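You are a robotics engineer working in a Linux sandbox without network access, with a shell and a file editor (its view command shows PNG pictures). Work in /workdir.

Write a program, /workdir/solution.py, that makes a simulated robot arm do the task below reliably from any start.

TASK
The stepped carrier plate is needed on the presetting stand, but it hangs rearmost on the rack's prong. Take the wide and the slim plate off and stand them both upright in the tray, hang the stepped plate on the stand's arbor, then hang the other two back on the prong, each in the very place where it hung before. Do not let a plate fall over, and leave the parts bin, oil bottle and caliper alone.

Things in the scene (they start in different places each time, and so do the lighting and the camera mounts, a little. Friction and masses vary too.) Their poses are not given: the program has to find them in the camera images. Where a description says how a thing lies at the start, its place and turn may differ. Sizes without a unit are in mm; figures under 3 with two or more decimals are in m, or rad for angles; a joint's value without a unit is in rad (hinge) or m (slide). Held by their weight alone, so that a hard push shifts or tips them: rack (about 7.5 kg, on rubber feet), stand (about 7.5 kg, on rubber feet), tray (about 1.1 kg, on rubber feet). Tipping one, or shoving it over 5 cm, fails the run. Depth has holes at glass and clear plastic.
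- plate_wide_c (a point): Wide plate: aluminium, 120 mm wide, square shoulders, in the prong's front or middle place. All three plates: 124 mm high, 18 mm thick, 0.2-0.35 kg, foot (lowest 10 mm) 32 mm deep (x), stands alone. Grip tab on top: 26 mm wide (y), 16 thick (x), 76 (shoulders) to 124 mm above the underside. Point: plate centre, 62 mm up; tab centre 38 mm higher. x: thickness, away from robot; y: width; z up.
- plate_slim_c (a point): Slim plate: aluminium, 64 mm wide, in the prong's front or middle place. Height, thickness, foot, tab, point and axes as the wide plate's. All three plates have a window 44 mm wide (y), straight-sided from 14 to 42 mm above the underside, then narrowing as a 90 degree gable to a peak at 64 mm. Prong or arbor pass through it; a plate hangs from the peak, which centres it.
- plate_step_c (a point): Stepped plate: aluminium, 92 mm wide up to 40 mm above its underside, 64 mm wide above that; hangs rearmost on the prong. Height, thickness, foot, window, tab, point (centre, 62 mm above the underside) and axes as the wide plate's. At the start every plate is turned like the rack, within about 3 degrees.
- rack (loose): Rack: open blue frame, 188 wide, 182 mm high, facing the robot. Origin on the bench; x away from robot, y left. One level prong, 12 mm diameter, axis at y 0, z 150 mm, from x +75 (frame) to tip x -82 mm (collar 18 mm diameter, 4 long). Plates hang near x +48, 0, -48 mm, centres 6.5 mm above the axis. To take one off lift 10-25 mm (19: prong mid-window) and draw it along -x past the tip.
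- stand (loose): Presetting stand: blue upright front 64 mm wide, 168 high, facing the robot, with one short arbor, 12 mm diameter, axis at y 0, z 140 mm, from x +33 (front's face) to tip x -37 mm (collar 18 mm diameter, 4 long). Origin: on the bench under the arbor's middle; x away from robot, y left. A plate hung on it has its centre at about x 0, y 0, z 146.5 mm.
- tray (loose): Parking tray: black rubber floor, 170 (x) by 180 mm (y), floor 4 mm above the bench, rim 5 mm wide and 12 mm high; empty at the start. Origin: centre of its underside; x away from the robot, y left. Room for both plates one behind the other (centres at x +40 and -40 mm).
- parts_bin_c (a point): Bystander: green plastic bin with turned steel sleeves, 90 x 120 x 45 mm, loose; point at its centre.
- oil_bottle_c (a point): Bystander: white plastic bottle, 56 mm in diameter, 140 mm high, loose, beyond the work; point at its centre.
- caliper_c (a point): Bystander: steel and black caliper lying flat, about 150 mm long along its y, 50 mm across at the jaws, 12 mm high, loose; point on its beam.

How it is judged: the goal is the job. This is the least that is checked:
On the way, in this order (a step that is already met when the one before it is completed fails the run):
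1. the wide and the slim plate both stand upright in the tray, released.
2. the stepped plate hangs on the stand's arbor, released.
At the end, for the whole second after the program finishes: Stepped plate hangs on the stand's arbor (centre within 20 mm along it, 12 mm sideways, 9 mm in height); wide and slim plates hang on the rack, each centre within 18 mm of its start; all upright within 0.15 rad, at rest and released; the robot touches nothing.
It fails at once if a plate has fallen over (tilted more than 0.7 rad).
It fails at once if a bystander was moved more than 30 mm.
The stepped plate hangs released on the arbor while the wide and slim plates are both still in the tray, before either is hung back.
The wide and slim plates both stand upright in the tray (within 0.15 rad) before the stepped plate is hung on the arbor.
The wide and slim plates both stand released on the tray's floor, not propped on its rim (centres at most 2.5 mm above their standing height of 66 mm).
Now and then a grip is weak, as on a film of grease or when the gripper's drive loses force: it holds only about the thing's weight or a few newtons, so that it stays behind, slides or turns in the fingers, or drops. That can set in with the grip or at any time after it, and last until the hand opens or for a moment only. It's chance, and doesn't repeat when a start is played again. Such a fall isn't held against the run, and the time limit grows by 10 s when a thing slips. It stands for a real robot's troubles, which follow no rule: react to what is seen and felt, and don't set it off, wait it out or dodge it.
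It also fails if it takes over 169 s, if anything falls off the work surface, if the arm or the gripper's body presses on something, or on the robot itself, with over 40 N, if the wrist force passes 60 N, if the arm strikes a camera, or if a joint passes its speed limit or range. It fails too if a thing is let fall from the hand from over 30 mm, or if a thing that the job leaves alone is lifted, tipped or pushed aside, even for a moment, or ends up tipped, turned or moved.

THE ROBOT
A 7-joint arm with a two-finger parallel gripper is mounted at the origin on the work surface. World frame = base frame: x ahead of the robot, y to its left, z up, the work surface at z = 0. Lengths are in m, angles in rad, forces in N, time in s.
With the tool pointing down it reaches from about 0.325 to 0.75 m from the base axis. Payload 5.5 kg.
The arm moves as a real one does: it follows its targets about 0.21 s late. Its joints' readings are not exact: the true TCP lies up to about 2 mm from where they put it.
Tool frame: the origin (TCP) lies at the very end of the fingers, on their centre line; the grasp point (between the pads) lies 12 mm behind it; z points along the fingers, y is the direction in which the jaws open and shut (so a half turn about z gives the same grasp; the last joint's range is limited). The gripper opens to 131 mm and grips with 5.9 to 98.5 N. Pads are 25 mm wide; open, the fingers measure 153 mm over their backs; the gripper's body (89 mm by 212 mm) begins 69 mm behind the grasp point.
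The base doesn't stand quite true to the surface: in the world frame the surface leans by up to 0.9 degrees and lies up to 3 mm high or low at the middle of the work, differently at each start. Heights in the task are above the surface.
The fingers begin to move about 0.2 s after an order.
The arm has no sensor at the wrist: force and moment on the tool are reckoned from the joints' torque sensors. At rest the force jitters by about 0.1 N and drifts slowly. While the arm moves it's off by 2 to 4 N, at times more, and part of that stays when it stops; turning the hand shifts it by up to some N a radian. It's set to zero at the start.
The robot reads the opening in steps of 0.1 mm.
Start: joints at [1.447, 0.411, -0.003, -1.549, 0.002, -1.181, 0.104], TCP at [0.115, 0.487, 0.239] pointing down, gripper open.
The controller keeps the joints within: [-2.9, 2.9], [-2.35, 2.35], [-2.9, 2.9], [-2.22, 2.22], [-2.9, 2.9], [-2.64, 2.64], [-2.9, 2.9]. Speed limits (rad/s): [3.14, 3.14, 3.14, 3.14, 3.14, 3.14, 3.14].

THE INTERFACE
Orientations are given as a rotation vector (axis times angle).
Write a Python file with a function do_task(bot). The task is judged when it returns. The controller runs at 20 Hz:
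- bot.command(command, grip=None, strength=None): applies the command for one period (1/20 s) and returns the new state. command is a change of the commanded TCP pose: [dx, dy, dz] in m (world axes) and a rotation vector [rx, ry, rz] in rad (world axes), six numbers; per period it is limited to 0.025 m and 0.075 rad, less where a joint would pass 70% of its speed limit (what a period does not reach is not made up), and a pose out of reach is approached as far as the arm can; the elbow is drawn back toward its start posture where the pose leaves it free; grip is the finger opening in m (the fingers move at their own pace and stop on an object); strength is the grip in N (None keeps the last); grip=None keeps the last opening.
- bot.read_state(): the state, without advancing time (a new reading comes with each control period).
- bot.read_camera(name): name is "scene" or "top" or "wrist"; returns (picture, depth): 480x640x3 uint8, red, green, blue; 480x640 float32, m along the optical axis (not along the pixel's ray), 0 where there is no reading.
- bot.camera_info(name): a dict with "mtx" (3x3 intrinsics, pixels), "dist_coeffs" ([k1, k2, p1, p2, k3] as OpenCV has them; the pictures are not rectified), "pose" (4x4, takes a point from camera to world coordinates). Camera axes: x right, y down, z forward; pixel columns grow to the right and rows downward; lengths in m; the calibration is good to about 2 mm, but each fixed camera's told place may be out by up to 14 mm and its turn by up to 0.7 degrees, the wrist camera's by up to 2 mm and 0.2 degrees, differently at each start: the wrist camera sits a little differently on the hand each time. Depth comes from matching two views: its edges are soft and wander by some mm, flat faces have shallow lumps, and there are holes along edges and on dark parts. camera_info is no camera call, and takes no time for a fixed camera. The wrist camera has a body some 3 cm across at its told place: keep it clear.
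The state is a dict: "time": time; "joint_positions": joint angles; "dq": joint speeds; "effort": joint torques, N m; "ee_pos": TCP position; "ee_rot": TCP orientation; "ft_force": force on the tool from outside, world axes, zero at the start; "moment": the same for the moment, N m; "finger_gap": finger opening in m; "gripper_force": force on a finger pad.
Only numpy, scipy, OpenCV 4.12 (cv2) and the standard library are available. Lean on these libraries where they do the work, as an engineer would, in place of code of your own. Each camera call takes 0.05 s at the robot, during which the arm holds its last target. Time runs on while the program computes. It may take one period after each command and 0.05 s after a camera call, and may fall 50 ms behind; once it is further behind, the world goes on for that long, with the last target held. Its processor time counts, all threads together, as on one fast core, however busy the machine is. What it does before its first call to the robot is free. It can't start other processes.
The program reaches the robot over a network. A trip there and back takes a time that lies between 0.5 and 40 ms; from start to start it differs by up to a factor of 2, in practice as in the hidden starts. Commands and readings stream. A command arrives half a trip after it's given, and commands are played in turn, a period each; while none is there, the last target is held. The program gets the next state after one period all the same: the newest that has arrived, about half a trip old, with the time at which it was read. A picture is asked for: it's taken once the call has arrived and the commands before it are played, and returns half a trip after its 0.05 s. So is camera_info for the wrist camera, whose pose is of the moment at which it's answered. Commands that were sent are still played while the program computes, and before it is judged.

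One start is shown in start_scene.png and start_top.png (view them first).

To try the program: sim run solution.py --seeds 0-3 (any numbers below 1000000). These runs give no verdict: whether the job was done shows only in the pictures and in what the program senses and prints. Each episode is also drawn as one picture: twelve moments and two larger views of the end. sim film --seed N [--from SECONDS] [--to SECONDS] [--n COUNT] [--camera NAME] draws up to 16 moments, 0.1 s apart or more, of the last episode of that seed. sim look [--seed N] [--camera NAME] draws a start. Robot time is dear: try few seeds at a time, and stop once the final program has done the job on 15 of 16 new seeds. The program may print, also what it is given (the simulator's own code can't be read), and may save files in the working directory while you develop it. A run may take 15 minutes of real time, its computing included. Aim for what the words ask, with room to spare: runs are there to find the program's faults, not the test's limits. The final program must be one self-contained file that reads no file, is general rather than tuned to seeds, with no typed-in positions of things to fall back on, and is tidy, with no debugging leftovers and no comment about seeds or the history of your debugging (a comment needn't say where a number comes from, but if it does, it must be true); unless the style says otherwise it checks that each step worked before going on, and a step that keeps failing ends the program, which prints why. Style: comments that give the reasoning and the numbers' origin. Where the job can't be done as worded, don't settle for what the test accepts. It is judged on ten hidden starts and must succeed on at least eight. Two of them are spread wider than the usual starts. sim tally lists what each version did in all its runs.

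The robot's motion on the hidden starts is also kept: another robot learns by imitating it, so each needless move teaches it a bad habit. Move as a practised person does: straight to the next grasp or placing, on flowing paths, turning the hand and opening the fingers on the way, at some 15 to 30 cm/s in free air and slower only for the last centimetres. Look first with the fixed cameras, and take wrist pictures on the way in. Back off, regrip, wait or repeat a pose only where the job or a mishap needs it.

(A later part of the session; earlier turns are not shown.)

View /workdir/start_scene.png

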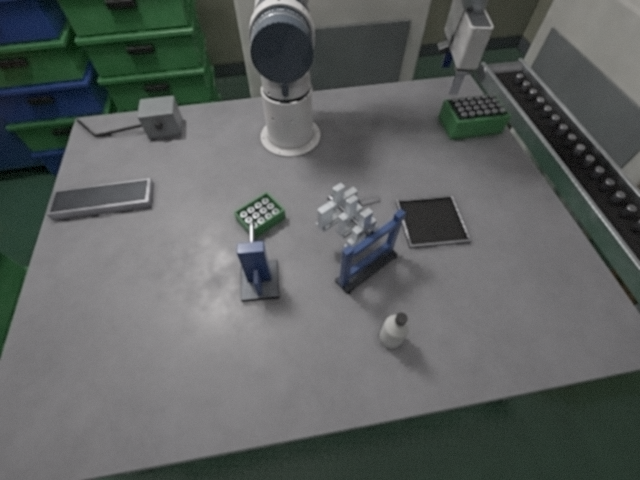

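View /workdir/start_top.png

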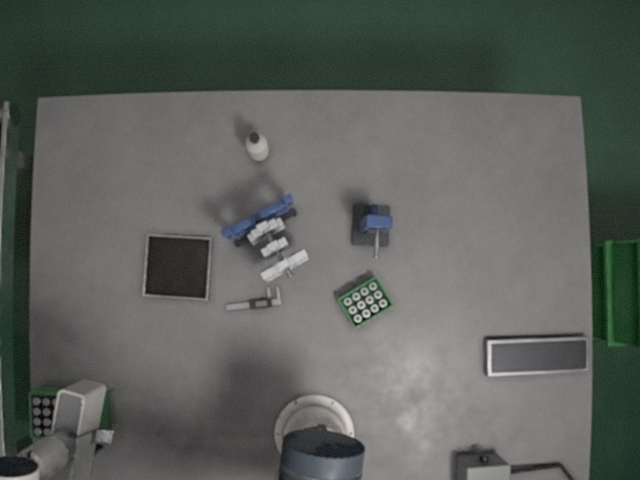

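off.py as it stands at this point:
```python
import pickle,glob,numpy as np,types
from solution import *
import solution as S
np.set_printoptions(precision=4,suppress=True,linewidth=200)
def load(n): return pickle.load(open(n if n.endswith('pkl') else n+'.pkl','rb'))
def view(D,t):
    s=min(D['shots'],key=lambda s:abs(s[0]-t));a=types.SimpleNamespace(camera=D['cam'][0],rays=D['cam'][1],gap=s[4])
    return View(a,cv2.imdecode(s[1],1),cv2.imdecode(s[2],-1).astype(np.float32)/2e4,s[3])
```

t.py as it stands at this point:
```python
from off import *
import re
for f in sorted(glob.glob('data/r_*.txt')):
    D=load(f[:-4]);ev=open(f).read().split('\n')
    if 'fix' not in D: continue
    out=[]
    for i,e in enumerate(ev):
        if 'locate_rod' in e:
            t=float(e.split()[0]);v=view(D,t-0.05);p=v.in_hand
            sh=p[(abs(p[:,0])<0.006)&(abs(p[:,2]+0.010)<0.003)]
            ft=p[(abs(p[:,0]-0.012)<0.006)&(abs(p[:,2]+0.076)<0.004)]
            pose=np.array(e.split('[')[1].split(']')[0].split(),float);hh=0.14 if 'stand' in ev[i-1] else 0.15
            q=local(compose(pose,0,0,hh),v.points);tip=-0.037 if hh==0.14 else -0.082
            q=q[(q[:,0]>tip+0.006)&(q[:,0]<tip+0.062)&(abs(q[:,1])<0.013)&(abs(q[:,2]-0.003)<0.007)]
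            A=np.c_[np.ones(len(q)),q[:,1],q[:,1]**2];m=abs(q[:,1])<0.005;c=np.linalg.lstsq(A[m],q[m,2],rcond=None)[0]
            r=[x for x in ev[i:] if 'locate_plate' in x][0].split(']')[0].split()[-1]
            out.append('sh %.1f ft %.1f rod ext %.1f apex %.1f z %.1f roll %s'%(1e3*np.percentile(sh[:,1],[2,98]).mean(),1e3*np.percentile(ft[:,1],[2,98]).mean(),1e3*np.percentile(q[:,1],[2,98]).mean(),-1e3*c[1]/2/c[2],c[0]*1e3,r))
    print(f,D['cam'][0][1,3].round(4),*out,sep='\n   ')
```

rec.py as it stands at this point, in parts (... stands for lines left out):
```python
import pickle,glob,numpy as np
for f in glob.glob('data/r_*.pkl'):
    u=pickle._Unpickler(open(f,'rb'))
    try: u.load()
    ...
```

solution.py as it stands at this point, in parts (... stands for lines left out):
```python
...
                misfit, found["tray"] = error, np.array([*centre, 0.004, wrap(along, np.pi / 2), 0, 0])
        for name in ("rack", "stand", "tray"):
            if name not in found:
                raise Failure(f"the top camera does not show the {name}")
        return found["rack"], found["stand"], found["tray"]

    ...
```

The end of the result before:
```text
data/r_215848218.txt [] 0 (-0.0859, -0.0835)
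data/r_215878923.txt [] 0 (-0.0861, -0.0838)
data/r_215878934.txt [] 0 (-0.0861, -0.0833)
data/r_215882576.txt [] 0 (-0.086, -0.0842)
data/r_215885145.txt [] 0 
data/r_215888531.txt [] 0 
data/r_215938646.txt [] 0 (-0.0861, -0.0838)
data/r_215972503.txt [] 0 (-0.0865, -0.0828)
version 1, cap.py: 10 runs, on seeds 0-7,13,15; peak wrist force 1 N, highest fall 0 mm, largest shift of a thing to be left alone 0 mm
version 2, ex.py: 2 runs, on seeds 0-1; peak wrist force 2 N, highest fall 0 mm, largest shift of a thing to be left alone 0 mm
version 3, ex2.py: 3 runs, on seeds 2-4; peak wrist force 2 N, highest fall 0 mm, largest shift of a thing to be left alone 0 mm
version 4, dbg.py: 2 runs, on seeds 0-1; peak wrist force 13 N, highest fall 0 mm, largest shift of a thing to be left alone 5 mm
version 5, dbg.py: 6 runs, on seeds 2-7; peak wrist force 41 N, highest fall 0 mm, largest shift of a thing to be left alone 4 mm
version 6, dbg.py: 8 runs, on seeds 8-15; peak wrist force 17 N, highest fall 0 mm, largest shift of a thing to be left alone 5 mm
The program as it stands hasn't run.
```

```bash
cd /workdir; cp solution.py v1.py; cat > solution.py <<'E'
"""Bring the stepped plate from the back of the rack's prong to the presetting stand.

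Five transfers: front and middle plate to the tray, stepped plate to the arbor, middle and
front plate back onto the prong.

The hand points down and pinches a tab across its 26 mm width. The fingers then stay clear of
the neighbours on the prong, and the wrist camera, which sits 80 mm ahead of the fingers, sees
both the held plate and the rod that it is being threaded on. The top camera gives the rough
layout; wrist pictures taken on the way give the millimetres and show whether a plate slips.

A pose is (x, y, z, yaw, pitch, roll) in the bench frame: the world frame tilted and lifted
onto the measured work surface. The hand's frame has its origin at the TCP and z up the
fingers; a plate's frame has its origin in the middle of its underside.
"""
import itertools
from collections import deque

import cv2
import numpy as np
from scipy.interpolate import CubicSpline
from scipy.optimize import least_squares
from scipy.signal import lfilter
from scipy.spatial.transform import Rotation


# ---------------------------------------------------------------------------- shapes and numbers

def boxes(*rows):
    """A shape, as (centres, half sizes) in m, from boxes given as (x0, x1, y0, y1, z0, z1) in mm."""
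    b = np.array(rows, float).reshape(-1, 3, 2) / 1000
    return b.mean(2), (b[..., 1] - b[..., 0]) / 2


def plate_shape(low, high):
    """Foot, body and tab of a plate with these half widths below and above the 40 mm step."""
    rows = [(-16, 16, -low, low, 0, 10), (-9, 9, -high, high, 10, 76), (-8, 8, -13, 13, 70, 124)]
    if low > high:
        rows.append((-9, 9, -low, low, 10, 40))
    return boxes(*rows)


# Sizes are the task's. Those it leaves out (the rack's frame and foot, the stand's depth, rib
# and base) were measured in wrist depth pictures. Rods are modelled as square bars.
PLATES = {"wide": plate_shape(60, 60), "slim": plate_shape(32, 32), "stepped": plate_shape(46, 32)}
RACK = boxes((75, 91, 70, 94, 0, 182), (75, 91, -94, -70, 0, 182), (75, 91, -70, 70, 0, 160),
             (-82, 75, -5, 5, 144, 156), (58, 108, -96, 96, 0, 14))
STAND = boxes((33, 69, -32, 32, 0, 168), (-37, 33, -5, 5, 134, 146), (69, 100, -6, 6, 0, 85),
              (-5, 105, -46, 46, 0, 15))
HAND = boxes((-45, 45, -106, 106, 81, 250), (-15, 15, -48, 48, 0, 81))  # body, fingers at OPEN
TRAY_FLOOR = np.array([0.080, 0.085])  # half sizes inside the 5 mm rim
PLACES = (-0.048, 0.0, 0.048)          # front, middle and rear place on the prong
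PLATE_HEIGHT = 0.124
TAB_WIDTH = 0.026
HANG = 0.0555     # rod axis above a hanging plate's underside: centre at 62 mm, 6.5 mm above the axis
LIFT = 0.019      # puts the rod mid-window, with 13 mm of room all round the collar
GRIP_Z = 0.086    # fingertips 10 mm above the shoulders, so that 38 mm of tab lie between the pads

DT = 0.05         # control period, and the duration of a camera call
OPEN = 0.056      # 15 mm of room on either side of a tab
STRENGTH = 30.0   # ample for a 3.5 N plate, yet low enough for a jammed plate to give way
STRONGEST, LIGHTEST = 98.0, 6.0
FAST, BRISK, SLOW = 0.26, 0.13, 0.05  # m/s: free air, along a rod or a tab, last centimetres
TURN_RATE = 0.9   # rad/s, against the controller's limit of 1.5
SMOOTH = 6        # targets are averaged over 0.3 s: rounds corners, keeps under 1 m/s^2 from rest
CLEARANCE = 0.022  # kept in transit; the arm strays some 3 mm, and the rough layout some 10 mm
SLIP = 0.006      # a firmly held plate measures the same to within 1 mm
BUMP = 15.0       # N; the force reading is off by 2 to 4 N in motion, at times more
GLANCE = 0.8      # s between looks at a carried plate; each look holds the target for one period
TRIES = 4


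class Failure(Exception):
    """The job cannot go on."""


class Mishap(Exception):
    """A plate slipped, dropped or struck something: stop, look and take it from there."""


# ---------------------------------------------------------------------------- geometry

def matrix(pose):
    """Homogeneous transform of a pose; numbers left off at the end are zero."""
    x, y, z, yaw, pitch, roll = np.r_[pose, np.zeros(6 - len(pose))]
    T = np.eye(4)
    T[:3, :3] = Rotation.from_euler("ZYX", (yaw, pitch, roll)).as_matrix()
    T[:3, 3] = x, y, z
    return T


def vector(T):
    return np.r_[T[:3, 3], Rotation.from_matrix(T[:3, :3]).as_euler("ZYX")]


def compose(pose, *offset):
    return vector(matrix(pose) @ matrix(offset))


def relative(frame, pose):
    return vector(np.linalg.inv(matrix(frame)) @ matrix(pose))


def local(pose, points):
    T = matrix(pose)
    return (points - T[:3, 3]) @ T[:3, :3]


def raised(pose, dz):
    return pose + np.array([0, 0, dz, 0, 0, 0])


def tilt(pose):
    return np.arccos(np.cos(pose[4]) * np.cos(pose[5]))


def wrap(angle, period):
    return (angle + period / 2) % period - period / 2


def distance(shape, points):
    """Signed distance to a shape from points given in its frame."""
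    q = np.abs(points[:, None] - shape[0]) - shape[1]
    return (np.linalg.norm(np.maximum(q, 0), axis=2) + np.minimum(q.max(2), 0)).min(1)


def thin(points, count):
    return points[np.linspace(0, len(points) - 1, min(count, len(points))).astype(int)]


def fit(shape, points, guess, free, scale=0.0015, count=350):
    """Move the shape along and about its own axes (free: 0 to 5, as in a pose) onto the points.

    Returns the pose and the share of points within 3 mm of the surface. The robust loss
    discounts the stray points that stereo depth leaves along edges.
    """
    points = local(guess, thin(points, count))
    axes = np.diag([1, 1, 1, 15, 15, 15])[list(free)]  # 1 mm at a 65 mm lever is 15 mrad

    def residuals(step):
        # The second part holds directions that the points leave open near the guess.
        return np.r_[distance(shape, local(step @ axes, points)), 0.1 * step]

    best = least_squares(residuals, np.zeros(len(axes)), loss="cauchy", f_scale=scale,
                         x_scale=0.01, ftol=2e-3, max_nfev=12)
    return compose(guess, *(best.x @ axes)), np.mean(np.abs(best.fun[:len(points)]) < 0.003)


def rectangle(xy):
    """Centre, long side, short side and the long side's direction of the enclosing rectangle."""
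    centre, (a, b), angle = cv2.minAreaRect(xy.astype(np.float32))
    return np.array(centre), max(a, b), min(a, b), np.radians(angle) + (0 if a > b else np.pi / 2)


# ---------------------------------------------------------------------------- pictures

def pixel_rays(info, stride):
    """Camera-frame ray, at unit depth, of every stride-th pixel."""
    u, v = np.meshgrid(np.arange(0., 640, stride), np.arange(0., 480, stride))
    xy = cv2.undistortPoints(np.dstack([u, v]).reshape(-1, 1, 2), info["mtx"], info["dist_coeffs"])
    return np.dstack([xy.reshape(*u.shape, 2), np.ones(u.shape)])


def bench_frame(points):
    """Frame of the plane near z = 0, fitted in narrowing bands to shed the things lying on it."""
    keep = np.abs(points[:, 2]) < 0.05
    A = np.c_[points[:, :2], np.ones(len(points))]
    for band in (0.02, 0.01, 0.005, 0.003):
        c = np.linalg.lstsq(A[keep], points[keep, 2], rcond=None)[0]
        keep = np.abs(points[:, 2] - A @ c) < band
    return matrix((0, 0, c[2], 0, -np.arctan(c[0]), np.arctan(c[1])))


def blueness(rgb):
    """About 0 on bench and metal; 0.3 on blue paint, and down to about 0.1 under glare."""
    red, blue = rgb[..., 0].astype(np.float32), rgb[..., 2].astype(np.float32)
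    return (blue - red) / (blue + red + 10)


def blobs(mask, join, least):
    """Masks of the connected parts, bridging gaps under `join` pixels, of at least `least` pixels."""
    label = cv2.connectedComponents(cv2.dilate(mask.astype(np.uint8), np.ones((join, join))))[1] * mask
    return [label == i + 1 for i in np.flatnonzero(np.bincount(label.ravel())[1:] >= least)]


class Overview:
    """The rough layout, from one top picture resampled into a map of the bench.

    Things are found by their outline as a whole, since glare can wash out any one colour.
    """
    CELL = 0.004
    CORNER, SIZE = np.array([0.2, -0.64]), (180, 320)  # covers all that the arm reaches ahead of it

    def __init__(self, bot):
        info = bot.camera_info("top")
        rgb, depth = bot.read_camera("top")
        eye = info["pose"][:3, 3]
        p = (pixel_rays(info, 1) * depth[..., None])[depth > 0] @ info["pose"][:3, :3].T
        # Levelling the points about the camera takes out the error in its told tilt.
        bench = bench_frame((p + eye)[self.on_map(p + eye)][::23])
        p = p @ bench[:3, :3] + [eye[0], eye[1], (eye - bench[:3, 3]) @ bench[:3, 2]]
        keep = self.on_map(p) & (p[:, 2] < 0.24)  # the hanging plates reach 0.22; above is the arm
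        self.points, self.rgb = p[keep], rgb[depth > 0][keep]

    def cells(self, points):
        return np.rint((points[:, :2] - self.CORNER) / self.CELL).astype(int)

    def on_map(self, points):
        cells = self.cells(points)
        return ((cells >= 0) & (cells < self.SIZE)).all(1)

    def draw(self, chosen, values):
        """Map of the largest value that the chosen points have in each cell."""
        grid = np.zeros(self.SIZE, np.float32)
        np.maximum.at(grid, tuple(self.cells(self.points[chosen]).T), values[chosen].astype(np.float32))
        return grid

    def match(self, name, grid, patches, least):
        """Pose at which the weighted sum of the map's means over some patches is largest.

        A patch is (x0, x1, y0, y1) in mm, mirrored to -y, and a weight.
        """
        offsets = np.mgrid[-36:37, -36:37].transpose(1, 2, 0) * self.CELL * 1000
        best, pose = least, None
        for yaw in np.arange(-0.8, 0.81, 0.04):  # all three face the robot
            x, y = np.moveaxis(offsets @ matrix((0, 0, 0, yaw))[:2, :2], 2, 0)
            kernel = np.zeros(x.shape, np.float32)
            for x0, x1, y0, y1, weight in patches:
                inside = (x >= x0) & (x <= x1) & (np.abs(y) >= y0) & (np.abs(y) <= y1)
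                kernel[inside] += weight / inside.sum()
            _, score, _, (column, row) = cv2.minMaxLoc(cv2.filter2D(grid, -1, kernel, borderType=cv2.BORDER_CONSTANT))
            if score > best:
                best, pose = score, np.r_[self.CORNER + self.CELL * np.array([row, column]), 0, yaw, 0, 0]
        if pose is None:
            raise Failure(f"the top camera does not show the {name}")
        return pose

    def fixtures(self):
        """Poses of the rack, the stand and the tray's floor."""
        z = self.points[:, 2]
        colour = blueness(self.rgb)
        worth = 0.5 + np.clip((colour - np.median(colour)) / 0.15, 0, 1)  # tall counts, blue more so
        # Frame and plates, with free space behind, beside and before the frame.
        rack = self.match("rack", self.draw(z > 0.12, worth),
                          [(75, 91, 0, 94, 2), (-56, 56, 0, 30, 2), (103, 120, 0, 94, -1),
                           (70, 96, 102, 120, -1), (35, 63, 65, 100, -1)], 1.2)
        apart = (np.abs(local(rack, self.points)[:, :2]) > (0.105, 0.11)).any(1)
        # Upright and arbor, with free space behind, beside and before the upright.
        stand = self.match("stand", self.draw((z > 0.12) & apart, worth),
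                           [(33, 69, 0, 32, 2), (-37, 25, 0, 6, 2), (76, 90, 0, 36, -1),
                            (33, 69, 39, 52, -1), (-30, 26, 13, 36, -1)], 1.2)
        grey = self.rgb.mean(1) + 5
        dark = self.draw(z < 0.025, np.clip(np.log(np.median(grey) / grey), 0, 0.7))
        # A dark floor, darker along its edges than the rim and bench just outside.
        tray = self.match("tray", dark,
                          [(-80, 80, 0, 85, 1), (-80, 80, 73, 85, 1), (68, 80, 0, 85, 0.5), (-80, -68, 0, 85, 0.5),
                           (-80, 80, 87, 97, -1), (82, 92, 0, 85, -0.5), (-92, -82, 0, 85, -0.5)], 0.7)
        return rack, stand, raised(tray, 0.004)

    def bystanders(self, rack, stand):
        """(shape, pose) of a box round everything else that is over 25 mm high."""
        at_rack, at_stand = local(rack, self.points), local(stand, self.points) - [0.03, 0, 0]
        apart = (np.abs(at_rack[:, :2]) > (0.11, 0.11)).any(1) & (np.abs(at_stand[:, :2]) > (0.09, 0.06)).any(1)
        height = self.draw(apart, self.points[:, 2])
        found = []
        for blob in blobs(height > 0.025, 3, 30):
            centre, long, short, along = rectangle(self.CORNER + self.CELL * np.argwhere(blob))
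            half = np.array([[long, short, np.percentile(height[blob], 98)]]) / 2
            found.append(((half * [0, 0, 1], half + 0.005), np.array([*centre, 0, along, 0, 0])))
        return found


class View:
    """One wrist picture, at half resolution, as points in the bench frame and in the hand's."""

    def __init__(self, arm, rgb, depth, hand):
        self.hand, self.rgb = hand, rgb[::2, ::2]
        kernel = np.ones((3, 3))
        step = cv2.dilate(depth, kernel) - cv2.erode(np.where(depth > 0, depth, np.float32(9)), kernel)
        depth, step = depth[::2, ::2], step[::2, ::2]
        p = arm.rays * depth[..., None] + arm.camera[:3, 3]
        past_pad = np.abs(p[..., 1]) - arm.gap / 2
        fingers = (p[..., 2] > -0.005) & (past_pad > -0.005) & (past_pad < 0.03) & (np.abs(p[..., 0]) < 0.04)
        # Where depth changes fast, it is a blend of an edge and what lies behind it.
        self.valid = (depth > 0) & (step < 0.008) & ~fingers & (p[..., 2] < 0.055)
        T = matrix(hand)
        self.grid = p @ T[:3, :3].T + T[:3, 3]
        self.in_hand, self.points = p[self.valid], self.grid[self.valid]
        colour = blueness(self.rgb[self.valid])
        self.blue = colour > np.median(colour[::50]) + 0.06


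# Each locate_* function returns a pose, or None if the picture does not bear it out.

def locate_rack(view, guess):
    """The 188 mm long top of the frame gives the yaw; the prong adds to the rest."""
    q = local(guess, view.points)
    frame = view.points[(np.abs(q[:, 0] - 0.083) < 0.04) & (np.abs(q[:, 1]) < 0.125)
                        & (q[:, 2] > 0.15) & (q[:, 2] < 0.195) & view.blue]
    if len(frame) < 150 or np.ptp(local(guess, frame)[:, 1]) < 0.17:
        return None
    centre, _, _, along = rectangle(frame[:, :2])
    pose = compose((*centre, guess[2], wrap(along + np.pi / 2, np.pi)), -0.083)
    q = local(pose, view.points)
    prong = view.points[(np.abs(q - [0, 0, 0.152]) < (0.07, 0.009, 0.008)).all(1)]
    pose, share = fit(RACK, np.r_[thin(frame, 250), thin(prong, 100)], pose, range(4))
    return pose if share > 0.7 else None


def locate_stand(view, guess, held):
    """From the top of the upright and the arbor, leaving out the plate that is held before them."""
    q = local(guess, view.points)
    near = (np.abs(q - [0.015, 0, 0.155]) < (0.085, 0.06, 0.025)).all(1)
    near[near] = distance(held.shape, local(held.grasp, view.in_hand[near])) > 0.012
    top = view.points[near & (q[:, 2] > 0.158) & (q[:, 0] > 0.01)]
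    arbor = view.points[near & (q[:, 2] < 0.155) & (q[:, 0] < 0.015) & (np.abs(q[:, 1]) < 0.04)]
    if len(top) < 60 or len(arbor) < 20:
        return None
    centre = np.median(top, axis=0)
    x, y, _ = centre - np.median(arbor, axis=0)
    pose = compose((*centre, np.arctan2(y, x)), -0.051, 0, -0.168)
    pose, share = fit(STAND, np.r_[thin(top, 200), thin(arbor, 150)], pose, range(4))
    return pose if share > 0.7 else None


def locate_rod(view, peg):
    """The peg's pose, corrected sideways and in height by the free end of its rod."""
    q = local(compose(peg.pose, peg.tip, 0, peg.height), view.points)
    q = q[(np.abs(q - [0.034, 0, 0.005]) < (0.028, 0.013, 0.005)).all(1)]
    if len(q) < 30:
        return None
    # Smoothed depth puts the crest of the 6 mm radius at about 5.2 mm.
    return compose(peg.pose, 0, np.mean(q[:, 1]), np.percentile(q[:, 2], 75) - 0.0052)


def locate_tray(view, guess):
    """From the edge between black floor and bright rim; the rim is too low to show well in depth."""
    q = local(guess, view.grid)
    low = view.valid & (np.abs(q[..., 2]) < 0.02)
    outside = (np.abs(q[..., :2]) - TRAY_FLOOR).max(2)
    grey = view.rgb.mean(2)
    floor, bench = low & (outside < -0.02), low & (outside > 0.02) & (outside < 0.06)
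    if floor.sum() < 300 or bench.sum() < 300:
        return None
    dark = low & (grey < (np.median(grey[floor]) + np.median(grey[bench])) / 2)
    label = cv2.connectedComponents(dark.astype(np.uint8), connectivity=4)[1]
    by_rim = cv2.dilate((low & ~dark).astype(np.uint8), np.ones((3, 3))) > 0
    edge = view.grid[np.isin(label, label[floor & dark]) & by_rim & (np.abs(outside) < 0.02)]
    pose = guess.copy()
    if len(edge) > 60:
        walls = np.zeros((1, 3)), np.array([[*TRAY_FLOOR, 1.0]])
        fitted, share = fit(walls, edge, guess, (0, 1, 3), scale=0.004, count=200)
        if share > 0.6:  # otherwise the rough place will do: the slots leave 24 mm to the rim
            pose = fitted
    pose[2] = np.median(view.grid[floor][:, 2])
    return pose


def locate_plate(view, shape, guess):
    """A plate whose tab is within about 20 mm of the guess, from the tab's top and the shoulders."""
    q = local(guess, view.points)
    near = (np.abs(q - [0, 0, 0.09]) < (0.05, 0.085, 0.05)).all(1)
    q, points = q[near], view.points[near]
    tab = q[(np.abs(q[:, 0]) < 0.024) & (np.abs(q[:, 1]) < 0.035) & (q[:, 2] > 0.105)]
    if len(tab) < 15:
        return None
    tab = tab[tab[:, 2] > np.percentile(tab[:, 2], 80) - 0.004]
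    pose = compose(guess, *(np.median(tab, axis=0) - [0, 0, PLATE_HEIGHT]))
    q = local(pose, points)
    points = points[(distance(shape, q) < 0.006) & (q[:, 2] > 0.068)]
    if len(points) < 60:
        return None
    pose, share = fit(shape, points, pose, (0, 1, 2, 3, 5), count=200)
    return pose if share > 0.7 else None


def locate_held(view, shape):
    """The plate in the hand's frame. The pads leave it free only to slide in x and z and to pitch."""
    p = view.in_hand
    p = p[(np.abs(p[:, 0]) < 0.1) & (np.abs(p[:, 1]) < 0.065) & (p[:, 2] > -0.13) & (view.points[:, 2] > 0.02)]
    tab = p[(np.abs(p[:, 0]) < 0.03) & (np.abs(p[:, 1]) < 0.008) & (p[:, 2] > -0.004)]
    if len(tab) < 10:
        return None
    x, _, z = np.median(tab[tab[:, 2] > np.percentile(tab[:, 2], 90) - 0.003], axis=0)
    p = thin(p, 400)
    # Swing the plate about the top of its tab. Among equally good angles the smallest wins.
    pitches = np.linspace(-0.6, 0.6, 17)
    poses = [compose((x, 0, z, 0, pitch), 0, 0, -PLATE_HEIGHT) for pitch in pitches]
    gaps = np.abs([distance(shape, local(pose, p)) for pose in poses])
    best = np.argmin(np.minimum(gaps, 0.005).mean(1) + 0.0005 * np.abs(pitches))
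    pose = fit(shape, p[gaps[best] < 0.006], poses[best], (0, 2, 4), count=200)[0]
    if abs(pose[4]) < 0.05:  # too little to matter, and not worth tilting the hand for
        pose = np.r_[compose(pose, 0, 0, 0.06)[:3] - [0, 0, 0.06], 0, 0, 0]
    return pose


def locate_loose(view, shape, known, near):
    """A plate in any attitude, among the points round `near` that no known thing accounts for."""
    mask = view.valid & (np.linalg.norm(view.grid[..., :2] - near[:2], axis=2) < 0.25)
    if not mask.any():
        return None
    mask &= view.grid[..., 2] > np.percentile(view.grid[mask][:, 2], 25) + 0.012  # above the tray's rim
    for other, pose in known:
        mask[mask] = distance(other, local(pose, view.grid[mask])) > 0.007
    best, found = 0.7, None
    for blob in sorted(blobs(mask, 9, 150), key=np.sum)[-2:]:
        points = thin(view.grid[blob], 300)
        centre, top = np.median(points, axis=0), np.percentile(points[:, 2], 97)
        guesses = []
        for yaw in np.arange(-np.pi, np.pi, np.pi / 12):
            guesses += [compose((*centre[:2], top - PLATE_HEIGHT, yaw)),            # standing
                        compose((*centre[:2], centre[2] - 0.009, yaw, 1.5), 0, 0, -0.045),  # on its face
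                        compose((*centre[:2], top - shape[1][0, 1], yaw, 0, 1.57), 0, 0, -0.055)]  # on its side
        misfit = [np.minimum(np.abs(distance(shape, local(pose, points))), 0.012).mean() for pose in guesses]
        for i in np.argsort(misfit)[:6]:
            pose = fit(shape, points, guesses[i], range(6), scale=0.006)[0]
            pose, share = fit(shape, points, pose, range(6))
            if share > best:
                best, found = share, pose
    if found is not None and abs(found[3]) > np.pi / 2:
        found = compose(found, 0, 0, 0, np.pi)  # a plate is the same from both sides
    return found


# ---------------------------------------------------------------------------- paths

def upright(shape, pose):
    """Rows of (x, y, z, yaw, three half sizes): upright boxes round a placed shape."""
    T = matrix(pose)
    half = shape[1] @ np.abs(matrix((0, 0, 0, 0, *pose[4:]))[:3, :3]).T
    return np.c_[shape[0] @ T[:3, :3].T + T[:3, 3], np.full(len(half), pose[3]), half]


def clearance(poses, mover, obstacles):
    """Gap, by separating axes, between the mover at each pose and each obstacle box."""
    x, y, z, yaw = (poses[:, i, None, None] for i in range(4))
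    mx, my, mz, _, ma, mb, mh = mover.T[:, None, :, None]
    ox, oy, oz, oyaw, oa, ob, oh = obstacles.T
    c, s, oc, os = np.cos(yaw), np.sin(yaw), np.cos(oyaw), np.sin(oyaw)
    dx, dy = x + c * mx - s * my - ox, y + s * mx + c * my - oy
    rc, rs = np.abs(c * oc + s * os), np.abs(s * oc - c * os)
    gaps = [np.abs(dx * c + dy * s) - ma - oa * rc - ob * rs, np.abs(dy * c - dx * s) - mb - oa * rs - ob * rc,
            np.abs(dx * oc + dy * os) - oa - ma * rc - mb * rs, np.abs(dy * oc - dx * os) - ob - ma * rs - mb * rc,
            np.abs(z + mz - oz) - mh - oh]
    return np.max(gaps, axis=0).min(1)


def radial_range(z):
    """Least and greatest radius of the downward hand at height z.

    From link lengths fitted to logged joint angles and TCP positions: inward the elbow meets its
    stop; outward the arm is stretched at 0.786 m from a point 29 mm below the base.
    """
    return np.maximum(0.30, 0.345 - 0.5 * (z - 0.09)), np.sqrt(0.782 ** 2 - (z + 0.029) ** 2)


def reach_margin(poses):
    r = np.hypot(poses[:, 0], poses[:, 1])
    inner, outer = radial_range(poses[:, 2])
    return np.minimum(r - inner, outer - r)


def segment(start, goal, speed):
    """One pose per period along a straight line."""
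    d = goal - start
    steps = max(1, round(max(np.linalg.norm(d[:3]) / speed, np.linalg.norm(d[3:]) / TURN_RATE) / DT))
    return start + d * np.arange(1, steps + 1)[:, None] / steps


def plan(start, goal, mover, obstacles, tcp_height=0.0):
    """Waypoints of the shortest clear route among a straight line and arches over or round things.

    The poses are those of the mover's origin, which is tcp_height below the TCP.
    """
    d = goal - start
    side = np.r_[-d[1], d[0], 0, 0, 0, 0] / max(np.hypot(*d[:2]), 1e-6)
    routes = [np.array([start, goal])]
    for shares, rise, bulge in itertools.product(((0.3, 0.7), (0, 0.7), (0.3, 1), (0, 1)),
                                                 (0, 0.025, 0.05, 0.08, 0.11, 0.15), (0, 0.05, -0.05, 0.11, -0.11)):
        via = start + np.outer(shares, d) + bulge * side
        via[:, 2] = max(start[2], goal[2]) + rise
        routes.append(np.vstack([start, via, goal]))
    routes.sort(key=lambda route: np.linalg.norm(np.diff(route[:, :3], axis=0), axis=1).sum())

    def margins(poses):
        return np.c_[clearance(poses, mover, obstacles), reach_margin(raised(poses, tcp_height)) + CLEARANCE]

    at_start, at_goal = margins(np.array([start, goal])) - 0.004
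    best, most = None, -CLEARANCE / 2
    for route in routes:
        # Test the path as it will be driven: averaged, and with corners cut by the arm's lag.
        path = np.vstack([segment(a, b, FAST) for a, b in zip(route, route[1:])] + [goal] * (SMOOTH + 2))
        path = start + lfilter(np.full(SMOOTH, 0.35 / SMOOTH), (1, -0.65), path - start, axis=0)[::2]
        # The two ends may be closer to a thing than CLEARANCE; the gap then has to open from there.
        from_start, from_goal = (np.linalg.norm(path[:, :3] - end[:3], axis=1)[:, None] for end in (start, goal))
        need = np.minimum(CLEARANCE, np.minimum(at_start + 0.1 * from_start, at_goal + 0.1 * from_goal))
        spare = (margins(path) - need).min()
        if spare > most:
            best, most = route, spare
        if spare >= 0:
            break
    if best is None:
        raise Failure("there is no clear path to the next place")
    return best[1:]


# ---------------------------------------------------------------------------- the arm

class Arm:
    """Streams hand poses. A move returns once its last target is queued, so moves flow together."""
    START = (0.115, 0.487, 0.239)     # the controller's first target; the arm sags a few mm below it
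    FLIP = np.diag([1., -1, -1, 1])   # between the tool's frame (z down) and the hand's (z up)

    def __init__(self, bot):
        self.bot, self.state, self.bench = bot, bot.read_state(), np.eye(4)
        self.sent = matrix((*self.START, self.pose[3]))
        info = bot.camera_info("wrist")
        self.camera = np.linalg.inv(matrix(self.pose)) @ info["pose"]
        self.rays = pixel_rays(info, 2) @ self.camera[:3, :3].T
        rgb, depth = bot.read_camera("wrist")
        # The two blue pads lie evenly about the hand's axis, which shows the camera's sideways error.
        p = self.rays * depth[::2, ::2, None] + self.camera[:3, 3]
        y = p[(blueness(rgb[::2, ::2]) > 0.12) & (np.abs(p[..., 2] - 0.022) < 0.018) & (np.abs(p[..., 0]) < 0.012), 1]
        if min(np.sum(y > 0), np.sum(y < 0)) > 50:
            self.camera[1, 3] -= (np.median(y[y > 0]) + np.median(y[y < 0])) / 2
        self.bench = bench_frame(View(self, rgb, depth, self.pose).points[::7])
        self.target = vector(np.linalg.inv(self.bench) @ self.sent)
        self.recent = deque([self.target] * SMOOTH, SMOOTH)
        self.history, self.forces = deque(maxlen=6), deque(maxlen=10)
        self.opening, self.strength = OPEN, STRENGTH

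    @property
    def pose(self):
        T = np.eye(4)
        T[:3, :3] = Rotation.from_rotvec(self.state["ee_rot"]).as_matrix()
        T[:3, 3] = self.state["ee_pos"]
        return vector(np.linalg.inv(self.bench) @ T @ self.FLIP)

    @property
    def gap(self):
        return self.state["finger_gap"]

    @property
    def time(self):
        return self.state["time"]

    @property
    def jolt(self):
        """The force less its median over the last half second, which carries the reading's drift."""
        return self.state["ft_force"] - np.median(self.forces, axis=0) if self.forces else np.zeros(3)

    def note(self, state):
        self.state = state
        if not self.history or self.time > self.history[-1][0] + DT / 5:
            self.history.append((self.time, self.pose))
            self.forces.append(state["ft_force"])

    def step(self):
        """One period. The command is kept within reach and step limits, so `sent` stays true."""
        self.recent.append(self.target)
        pose = np.mean(self.recent, axis=0)
        pose[:2] *= min(1, radial_range(pose[2])[1] / np.hypot(*pose[:2]))
        T = self.bench @ matrix(pose)
        shift = T[:3, 3] - self.sent[:3, 3]
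        turn = Rotation.from_matrix(T[:3, :3] @ self.sent[:3, :3].T).as_rotvec()
        share = 1 / max(1, np.linalg.norm(shift) / 0.024, np.linalg.norm(turn) / 0.07)
        self.note(self.bot.command(share * np.r_[shift, turn], self.opening, self.strength))
        self.sent[:3, 3] += share * shift
        self.sent[:3, :3] = Rotation.from_rotvec(share * turn).as_matrix() @ self.sent[:3, :3]

    def move(self, goal, speed):
        for self.target in segment(self.target, goal, speed):
            self.step()

    def wait(self, periods):
        for _ in range(periods):
            self.step()

    def settle(self, within):
        """Let the arm catch up with its target."""
        for _ in range(SMOOTH + 10):
            if np.linalg.norm(self.pose[:3] - self.target[:3]) < within:
                break
            self.step()

    def halt(self):
        """Stay where the hand is now, dropping the targets that it has yet to reach."""
        self.target = self.pose
        self.recent.extend([self.target] * SMOOTH)

    def close(self, width):
        """Close the fingers; true if they stop on something of this width."""
        self.opening = 0.0
        for _ in range(25):
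            before = self.gap
            self.step()
            if self.gap < width + 0.004 and abs(self.gap - before) < 0.0003:
                break
        return abs(self.gap - width) < 0.003

    def open(self):
        """Open the fingers, returning as soon as they are off the tab."""
        self.opening, self.strength = OPEN, STRENGTH
        for _ in range(30):
            self.step()
            if self.gap > TAB_WIDTH + 0.008:
                return
        raise Failure("the fingers do not open")

    def look(self):
        """A wrist picture, in motion or at rest. It shows the moment one period before the call ends."""
        rgb, depth = self.bot.read_camera("wrist")
        self.note(self.bot.read_state())
        hand = CubicSpline(*zip(*self.history))(self.time - DT)
        self.step()
        view = View(self, rgb, depth, hand)
        self.step()  # steps between the pieces of work keep the arm moving meanwhile
        return view


# ---------------------------------------------------------------------------- the job

class Peg:
    """The rack or the stand: a level rod at some height, with its tip at some x."""

    def __init__(self, name, shape, pose, height, tip):
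        self.name, self.shape, self.pose, self.height, self.tip = name, shape, pose, height, tip

    def plate_at(self, x, lift=0.0):
        return compose(self.pose, x, 0, self.height - HANG + lift)

    def entry(self):
        """Lined up before the rod, with the plate's face 24 mm and its foot 17 mm short of the tip."""
        return self.plate_at(self.tip - 0.033, LIFT)

    def threads(self, pose):
        """Whether the rod passes through the window of a plate at this pose."""
        x, y, z = relative(self.pose, compose(pose, 0, 0, 0.04))[:3]
        return self.tip - 0.005 < x < 0.075 and abs(y) < 0.02 and abs(z - self.height) < 0.028


class Plate:
    def __init__(self, name, pose, peg):
        self.name, self.shape = name, PLATES[name]
        self.pose, self.peg = pose, peg  # where it rests, or while carried where it is being sent
        self.home = relative(peg.pose, pose)[0]  # its place along the prong
        self.moved = False
        self.slot = None   # its place in the tray's frame
        self.grasp = self.first_grasp = raised(np.zeros(6), -GRIP_Z)  # its pose in the hand's frame

    def hand_for(self, pose):
        return vector(matrix(pose) @ np.linalg.inv(matrix(self.grasp)))

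    def grip_pose(self):
        """The hand's pose round the tab: square to the rod if the plate hangs, plumb unless it leans."""
        yaw = self.peg.pose[3] if self.peg else self.pose[3]
        lean = self.pose[4:] if tilt(self.pose) > 0.15 else (0, 0)
        return compose((*compose(self.pose, 0, 0, GRIP_Z + 0.012)[:3], yaw, *lean), 0, 0, -0.012)


class Job:
    def __init__(self, bot):
        top = Overview(bot)
        rack, stand, self.tray = top.fixtures()
        self.rack = Peg("rack", RACK, rack, height=0.150, tip=-0.082)
        self.stand = Peg("stand", STAND, stand, height=0.140, tip=-0.037)
        self.others = top.bystanders(rack, stand)
        self.arm = Arm(bot)
        # Until the wrist camera has told them apart, paths allow for a wide plate in every place.
        self.plates = [Plate("wide", self.rack.plate_at(x), self.rack) for x in PLACES]
        self.held, self.next_glance = None, 0.0

    def run(self):
        self.survey()
        front, middle, rear = self.plates
        self.transfer(front, None)
        self.transfer(middle, None)
        self.transfer(rear, self.stand)
        self.transfer(middle, self.rack)
        self.transfer(front, self.rack)
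        self.arm.settle(0.003)

    def transfer(self, plate, peg):
        """Hang a plate on a peg, or with peg None stand it in the tray, and see that it is there."""
        for _ in range(2 * TRIES):
            try:
                if not self.held:
                    self.pick(plate)
                if peg:
                    self.hang(plate, peg)
                else:
                    self.park(plate)
            except Mishap as what:
                trouble = what
                self.recover(plate)
            else:
                trouble = "it is not in its place after release"
            if not self.held and self.in_place(plate, peg):
                return
            print(f"{plate.name} plate: {trouble}")
        raise Failure(f"the {plate.name} plate could not be put in its place: {trouble}")

    def place_on(self, plate, peg):
        return plate.home if peg is self.rack else 0.0

    def in_place(self, plate, peg):
        """Whether a released plate is as it should be, to about two thirds of the task's tolerances."""
        if plate.peg is not peg or tilt(plate.pose) > 0.1:
            return False
        if peg:
            x, _, z = relative(peg.plate_at(self.place_on(plate, peg)), plate.pose)[:3]
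            return abs(x) < 0.008 and abs(z) < 0.006
        # In the tray it must also be near its own slot, or it might block the other plate's.
        x, y, z, yaw = relative(compose(self.tray, *plate.slot), plate.pose)[:4]
        return abs(x) < 0.01 and abs(y) < 0.01 and abs(z) < 0.004 and abs(yaw) < 0.15 and tilt(plate.pose) < 0.06

    # -- looking and planning

    def things(self, plates):
        return [(t.shape, t.pose) for t in (self.rack, self.stand, *plates)] + self.others

    def obstacles(self, plates):
        return np.vstack([upright(*thing) for thing in self.things(plates)])

    def mover(self, plate):
        """A plate and the hand on it, in the plate's frame."""
        return np.r_[upright(plate.shape, np.zeros(6)), upright(HAND, plate.hand_for(np.zeros(6)))]

    def sight(self, locate):
        """Locate something on the way in; if that fails, look again as the arm comes to rest."""
        for _ in range(TRIES):
            found = locate(self.arm.look())
            if found is not None:
                return found
            self.arm.wait(2)
        return None

    def travel(self, goal):
        """Move the empty hand."""
        for pose in plan(self.arm.target, goal, upright(HAND, np.zeros(6)), self.obstacles(self.plates)):
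            self.arm.move(pose, FAST)

    def survey(self):
        """Come in over the front plate, and from there find the rack and tell the plates apart."""
        arm, rough = self.arm, self.rack.pose
        self.travel(compose(rough, PLACES[0], 0, 0.31))
        arm.move(raised(arm.target, -0.03), BRISK)
        self.plates = self.sight(self.read_rack)
        if self.plates is None:
            raise Failure("the wrist camera does not show the rack with its three plates")
        # The top camera's error at the rack's frame is much the same all over the bench.
        shift = (compose(self.rack.pose, 0.083) - compose(rough, 0.083)) * [1, 1, 0, 0, 0, 0]
        self.stand.pose, self.tray = self.stand.pose + shift, self.tray + shift
        self.others = [(shape, pose + shift) for shape, pose in self.others]

    def read_rack(self, view):
        pose = locate_rack(view, self.rack.pose)
        if pose is None:
            return None
        self.rack.pose = pose
        # Only the wide plate has shoulders (170 mm up) from 40 to 60 mm off the prong.
        q = local(pose, view.points)
        shoulders = q[(np.abs(q[:, 2] - 0.17) < 0.008) & (np.abs(np.abs(q[:, 1]) - 0.05) < 0.01), 0]
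        at_front, at_middle = (np.sum(np.abs(shoulders - x) < 0.02) for x in PLACES[:2])
        names = ("wide", "slim", "stepped") if at_front > at_middle else ("slim", "wide", "stepped")
        plates = []
        for name, x in zip(names, PLACES):
            self.arm.step()
            found = locate_plate(view, PLATES[name], self.rack.plate_at(x))
            if found is None:
                return None
            plates.append(Plate(name, found, self.rack))
        return plates

    def choose_slots(self):
        """Give the two plates their places in the tray, 40 mm before and behind its centre.

        The tray may stand close to the rack or the stand. The hand's body then has to clear them,
        and the parked plates must stay out of the lanes along prong and arbor. If the plain
        arrangement is too tight, the plates are swapped, shifted sideways or given a quarter turn.
        """
        front, middle, rear = self.plates
        options = []
        for turn, x, *sides in itertools.product((0, np.pi / 2, -np.pi / 2), (0.04, -0.04), (0, 1, -1), (0, 1, -1)):
            slots = [compose((0, 0, 0, turn), along, side * (0.068 - plate.shape[1][0, 1]))  # 12 mm to the rim
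                     for plate, along, side in zip(self.plates, (x, -x), sides)]
            options.append((0.008 * abs(turn) + 0.001 * (x < 0) + 0.002 * np.abs(sides).sum(), slots))
        movers = {plate: self.mover(plate) for plate in self.plates}
        around = self.obstacles([middle, rear]), self.obstacles([rear])

        def gap(plate, a, b, obstacles):
            return clearance(np.linspace(a, b, 5), movers[plate], obstacles).min()

        best = -np.inf
        for cost, slots in sorted(options, key=lambda option: option[0]):  # cost: m of clearance it must gain
            if CLEARANCE - cost <= best:
                break
            poses = np.array([compose(self.tray, *slot) for slot in slots])
            parked = [upright(plate.shape, pose) for plate, pose in zip(self.plates, poses)]
            gaps = [gap(plate, pose, raised(pose, 0.12), near) for plate, pose, near in zip(self.plates, poses, around)]
            gaps += [gap(middle, self.rack.entry(), middle.pose, parked[0]),
                     gap(rear, self.rack.entry(), rear.pose, np.vstack(parked)),
                     gap(rear, self.stand.entry(), self.stand.plate_at(0), np.vstack(parked)),
                     reach_margin(raised(poses, GRIP_Z)).min() + CLEARANCE / 2]
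            if min(CLEARANCE, *gaps) - cost > best:
                best, (front.slot, middle.slot) = min(CLEARANCE, *gaps) - cost, slots

    # -- picking up

    def pick(self, plate):
        """Grip a plate's tab and take it off its rod, or up from where it stands."""
        arm = self.arm
        if tilt(plate.pose) > 0.7:
            self.stand_up(plate)
        x, y, z = relative(plate.grip_pose(), arm.target)[:3]
        if np.hypot(x, y) > 0.025 or z > 0.13:  # not yet over the tab
            self.travel(compose(plate.grip_pose(), 0, 0, 0.08))
            arm.move(compose(arm.target, 0, 0, -0.015), BRISK)
            self.confirm(plate)
        goal = plate.grip_pose()
        # Line up while the fingertips are still above the tab, which ends 38 mm above the goal.
        arm.move(compose(goal, 0, 0, np.clip(relative(goal, arm.target)[2], 0, 0.045)), BRISK)
        arm.move(goal, BRISK)
        arm.settle(0.005)  # the fingers start 0.2 s late, by when the hand is there
        if plate.slot is None and plate is self.plates[0]:
            arm.opening = 0.0
            arm.step()
            self.choose_slots()  # while the fingers close
        if not arm.close(TAB_WIDTH):
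            raise Mishap("the fingers missed the tab")
        hand, rest = arm.pose, plate.pose
        self.held, plate.grasp = plate, raised(np.zeros(6), -GRIP_Z)
        plate.first_grasp = plate.grasp
        # Lift, and see that the plate has come along before taking it away.
        arm.move(raised(arm.target, LIFT if plate.peg else 0.035), 0.08 if plate.peg else BRISK)
        arm.wait(3 if plate.peg else 1)
        self.inspect()
        if self.slipping():
            raise Mishap("it stayed behind, or the grip is weak")
        plate.first_grasp, plate.pose = plate.grasp, compose(arm.target, *plate.grasp)
        arm.forces.clear()
        if plate.peg:
            if not plate.moved:  # where the hand took it tells its place better than the first picture
                plate.home = relative(self.rack.pose, compose(hand, *plate.grasp))[0]
            plate.moved = True
            self.carry(plate.peg.entry(), BRISK)
        elif rest[2] > 0.01 or tilt(rest) > 0.15:  # it lay on something: rise clear before levelling it
            self.carry(raised(plate.pose, 0.03), BRISK)
        plate.peg = None

    def confirm(self, plate):
        """Measure a resting plate where it is expected, or else search for it."""
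        pose = self.sight(lambda view: locate_plate(view, plate.shape, plate.pose))
        if pose is None:
            raise Mishap("it is not where it was expected")
        plate.pose = pose

    # -- carrying

    def inspect(self):
        """Measure how the plate sits in the fingers; returns the picture for further use."""
        view = self.arm.look()
        grasp = locate_held(view, self.held.shape)
        if grasp is None:
            raise Mishap("it is gone from the fingers")
        self.held.grasp = grasp
        self.next_glance = self.arm.time + GLANCE
        if self.slipping():  # squeeze, and keep a close eye on it
            self.arm.strength, self.next_glance = STRONGEST, self.arm.time + GLANCE / 3
        return view

    def slipping(self):
        """Whether the plate has slid or turned since it was gripped, or the pads have lost force."""
        change = self.held.grasp - self.held.first_grasp
        return abs(change[2]) > SLIP or abs(change[4]) > 0.1 or self.arm.state["gripper_force"] < STRENGTH / 2

    def carry(self, goal, speed):
        """Move the held plate. The hand makes up for any slip, so the plate keeps to its path."""
        arm, plate = self.arm, self.held
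        for plate.pose in segment(plate.pose, goal, speed):
            arm.target = plate.hand_for(plate.pose)
            arm.step()
            if arm.gap < TAB_WIDTH - 0.006:
                raise Mishap("it dropped from the fingers")
            if np.linalg.norm(arm.jolt) > BUMP:
                raise Mishap("it struck something")
            if arm.time > self.next_glance:
                self.inspect()
            # While it is still on the rod it came from, a fresh grip is safer than going on.
            if plate.peg and self.slipping() and plate.peg.threads(compose(arm.pose, *plate.grasp)):
                raise Mishap("it slipped on the rod")

    def ferry(self, goal):
        """Carry the held plate through free air."""
        plate = self.held
        others = self.obstacles([p for p in self.plates if p is not plate])
        for pose in plan(plate.pose, goal, self.mover(plate), others, -plate.grasp[2]):
            self.carry(pose, FAST)

    # -- putting down

    def park(self, plate):
        spot = compose(self.tray, *plate.slot)
        if np.linalg.norm(plate.pose[:2] - spot[:2]) > 0.01:
            self.ferry(raised(spot, 0.07))
            self.carry(raised(spot, 0.05), BRISK)
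        view = self.inspect()
        self.arm.step()
        tray = locate_tray(view, self.tray)
        if tray is not None:
            self.tray, spot = tray, compose(tray, *plate.slot)
        self.carry(raised(spot, 0.012), BRISK)
        self.release(plate, spot, None)
        self.withdraw(plate)

    def hang(self, plate, peg):
        arm = self.arm
        if not peg.threads(plate.pose):
            self.ferry(compose(peg.entry(), -0.008))
            self.carry(peg.entry(), SLOW)
            arm.settle(0.02)
            # Plate and rod in one picture: the errors of camera and joints cancel.
            peg.pose = self.sight_peg(plate, peg)
            self.carry(compose(peg.entry(), 0.008), 0.08)
        x = self.place_on(plate, peg)
        self.carry(peg.plate_at(x, LIFT), BRISK)
        self.release(plate, peg.plate_at(x), peg)
        self.withdraw(plate)

    def sight_peg(self, plate, peg):
        for _ in range(TRIES):
            view = self.inspect()
            if peg is self.stand:
                self.arm.step()
                pose = locate_stand(view, peg.pose, plate)
                if pose is None:
                    continue
                peg.pose = pose
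            pose = locate_rod(view, peg)
            if pose is not None:
                return pose
        raise Failure(f"the wrist camera does not show the {peg.name}'s rod")

    def release(self, plate, pose, peg):
        """Lower the plate until it is at its height or is felt to rest, and open the fingers.

        The arm is stiff, some 15 N per mm, so the target is never set below the measured support.
        """
        arm = self.arm
        self.next_glance = min(self.next_glance, arm.time + 2 * DT)  # a last look: has it slid?
        self.carry(raised(pose, 0.002), SLOW)
        arm.target = goal = plate.hand_for(pose)
        for _ in range(25):
            if arm.jolt[2] > BUMP / 2:
                arm.halt()
                break
            if arm.pose[2] - goal[2] < 0.0006:
                break
            arm.step()
        arm.open()
        self.held, plate.pose, plate.peg = None, pose, peg

    def withdraw(self, plate):
        """Rise until the fingertips are 27 mm above the tab, looking at the plate on the way."""
        self.arm.move(raised(self.arm.target, plate.grasp[2] + PLATE_HEIGHT + 0.027), 0.18)
        self.confirm(plate)

    # -- mishaps

    def recover(self, plate):
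        """Stop, and leave the plate either free in the hand or resting at a known pose."""
        arm = self.arm
        arm.halt()
        arm.wait(3)
        arm.forces.clear()
        try:
            if not self.held or arm.gap < TAB_WIDTH - 0.006:
                raise Mishap("it is not in the hand")
            self.inspect()
            plate.pose, plate.peg = compose(arm.target, *plate.grasp), None
            peg = next((peg for peg in (self.rack, self.stand) if peg.threads(plate.pose)), None)
            if peg:
                x = relative(peg.pose, compose(plate.pose, 0, 0, HANG))[0]
                if x < peg.tip + 0.018:  # too near the collar to hang safely
                    x = peg.tip + 0.02
                    self.carry(peg.plate_at(x, LIFT / 2), SLOW)
                self.release(plate, peg.plate_at(x), peg)
            elif plate.pose[2] < 0.045:  # just above the floor
                floor = self.tray[2] - (0 if self.over_tray(plate.pose) else 0.004)
                self.release(plate, np.r_[plate.pose[:2], floor, plate.pose[3], 0, 0], None)
            else:  # in free air: step back from a rod's tip, if it is at one, and go on from there
                for peg in (self.rack, self.stand):
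                    if np.linalg.norm(plate.pose[:3] - peg.entry()[:3]) < 0.04:
                        self.carry(peg.entry(), SLOW)
                return
            self.confirm(plate)
        except Mishap:
            self.search(plate)

    def over_tray(self, pose):
        return (np.abs(relative(self.tray, pose)[:2]) < TRAY_FLOOR).all()

    def search(self, plate):
        """Find a plate that has left the hand, looking down from over the place where it was lost."""
        arm = self.arm
        lost = np.r_[arm.pose[:4], 0, 0]
        self.held = None
        arm.open()
        arm.move(np.r_[lost[:2], max(lost[2], 0.28), lost[3:]], 0.2)  # fingertips clear of everything
        known = self.things([p for p in self.plates if p is not plate])
        # The camera sees furthest ahead of the hand, so the second look is from further back.
        for offset in ((0, 0), (-0.08, 0), (0, 0.12), (0, -0.12)):
            arm.move(compose((*lost[:2], arm.target[2], lost[3]), *offset), FAST)
            arm.settle(0.005)
            pose = locate_loose(arm.look(), plate.shape, known, lost)
            if pose is not None:
                plate.pose = pose
                plate.peg = next((peg for peg in (self.rack, self.stand) if peg.threads(pose)), None)
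                return
        raise Failure(f"the {plate.name} plate is lost")

    def stand_up(self, plate):
        """Raise a fallen plate about the edge of its foot, its tab turning between lightly closed pads."""
        arm = self.arm
        T = matrix(plate.pose)
        down = int(abs(T[2, 1]) > abs(T[2, 0]))  # the plate's axis that now points down or up
        hinge = T[:3, 1 - down]
        edge = T[:3, 3] - np.sign(T[2, down]) * plate.shape[1][0, down] * T[:3, down]
        pinch = compose(plate.pose, 0, 0, 0.106)[:3]
        yaw = wrap(np.arctan2(hinge[1], hinge[0]) - np.pi / 2, np.pi)
        turn = Rotation.align_vectors([0, 0, 1], T[:3, 2])[0].as_rotvec()
        arc = edge + Rotation.from_rotvec(np.outer(np.linspace(0, 1, 12), turn)).apply(pinch - edge)
        arc = np.c_[arc - [0, 0, 0.005], np.tile((yaw, 0, 0), (len(arc), 1))]  # fingertips 3 mm off the floor
        others = self.obstacles([p for p in self.plates if p is not plate])
        if clearance(arc, upright(HAND, np.zeros(6)), others).min() < 0.003 or reach_margin(arc).min() < -0.02:
            raise Failure(f"the {plate.name} plate has fallen where the hand cannot stand it up")
        self.travel(raised(arc[0], 0.06))
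        arm.move(raised(arc[0], 0.012), BRISK)
        arm.move(arc[0], SLOW)
        arm.settle(0.002)
        arm.strength = LIGHTEST
        if arm.close((TAB_WIDTH, 0.016)[down]):
            for pose in arc[1:]:
                arm.move(pose, 0.08)
            arm.settle(0.002)
        self.search(plate)
        if tilt(plate.pose) > 0.7:
            raise Mishap("it did not stand up")


def do_task(bot):
    try:
        Job(bot).run()
    except Failure as why:
        print("Stopped:", why)
E
cat > t.py <<'E'
from off import *
import time
class B:
    def __init__(s,d): s.d=d
    def camera_info(s,n): return s.d[n][1]
    def read_camera(s,n): return s.d[n][0]
mm=cv2.minMaxLoc;sc=[]
def m2(x): r=mm(x);sc.append(r[1]);return r
cv2.minMaxLoc=m2
for f in sorted(glob.glob('data/cap*')):
    t=time.process_time();o=Overview(B(load(f)));sc.clear();r=o.fixtures();b=o.bystanders(*r[:2]);print([x[[0,1,3]].round(3).tolist() for x in r],np.reshape(sc,(3,-1)).max(1).round(2),len(b),round(time.process_time()-t,2))
print()
for f in sorted(glob.glob('data/r_*.pkl')):
    D=load(f)
    if 'top' not in D: continue
    o=Overview.__new__(Overview);rgb,p,v=D['top'];o.points,o.rgb=p[v],rgb[v];k=o.on_map(o.points)&(o.points[:,2]<0.24);o.points,o.rgb=o.points[k],o.rgb[k];sc.clear();r=o.fixtures()
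    sh=(compose(D['fix'][0],.083)-compose(r[0],.083))*[1,1,0,0,0,0]
    print([(a+sh-b)[[0,1,3]].round(3).tolist() for a,b in zip(r,D['fix'])],np.reshape(sc,(3,-1)).max(1).round(2))
E
python3 t.py
```

```text
[[0.564, 0.388, -0.24], [0.492, -0.316, 0.12], [0.624, -0.12, -0.16]] [3.03 2.82 1.69] 4 1.36
[[0.532, -0.012, -0.32], [0.64, -0.308, -0.12], [0.464, 0.164, -0.12]] [3.22 3.06 1.74] 3 1.42
[[0.504, -0.288, -0.28], [0.512, 0.276, -0.16], [0.588, -0.064, 0.04]] [3.23 2.71 1.59] 3 1.28
[[0.536, 0.112, 0.32], [0.552, -0.192, -0.08], [0.56, 0.364, -0.04]] [2.94 2.64 1.43] 4 1.37
[[0.572, -0.212, -0.04], [0.664, 0.32, -0.08], [0.516, 0.1, 0.04]] [2.93 3.13 1.62] 3 1.25
[[0.552, 0.296, -0.28], [0.676, -0.036, -0.2], [0.428, -0.196, -0.08]] [3.04 3.1  1.73] 3 1.23
[[0.628, 0.168, -0.2], [0.54, -0.2, 0.12], [0.48, -0.016, -0.04]] [3.09 3.35 1.59] 4 1.47
[[0.504, 0.204, 0.2], [0.564, 0.008, -0.04], [0.512, -0.328, 0.12]] [3.17 3.04 1.8 ] 3 1.54
[[0.516, 0.316, 0.24], [0.664, -0.176, -0.12], [0.668, 0.028, 0.08]] [2.72 2.84 1.71] 4 1.44
[[0.556, -0.112, -0.12], [0.468, 0.336, -0.12], [0.508, -0.368, 0.08]] [2.97 3.08 1.34] 4 1.36

[[0.0, 0.0, -0.002], [-0.001, -0.012, 0.062], [0.001, -0.006, 0.018]] [2.89 3.03 1.67]
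[[-0.0, -0.002, 0.02], [-0.007, 0.003, 0.035], [-0.006, 0.001, 0.007]] [3.14 2.85 1.64]
[[-0.0, -0.001, 0.012], [-0.001, 0.004, -0.038], [0.005, 0.002, 0.046]] [2.89 3.25 1.69]
[[0.0, -0.002, 0.025], [-0.003, -0.012, 0.07], [0.001, -0.005, 0.021]] [3.22 2.94 1.71]
[[-0.001, 0.002, -0.029], [-0.009, -0.007, 0.099], [-0.0, -0.004, 0.04]] [3.2  2.6  1.65]
[[0.001, -0.002, 0.029], [-0.012, -0.004, 0.072], [-0.005, -0.002, 0.026]] [3.27 2.99 1.66]
```

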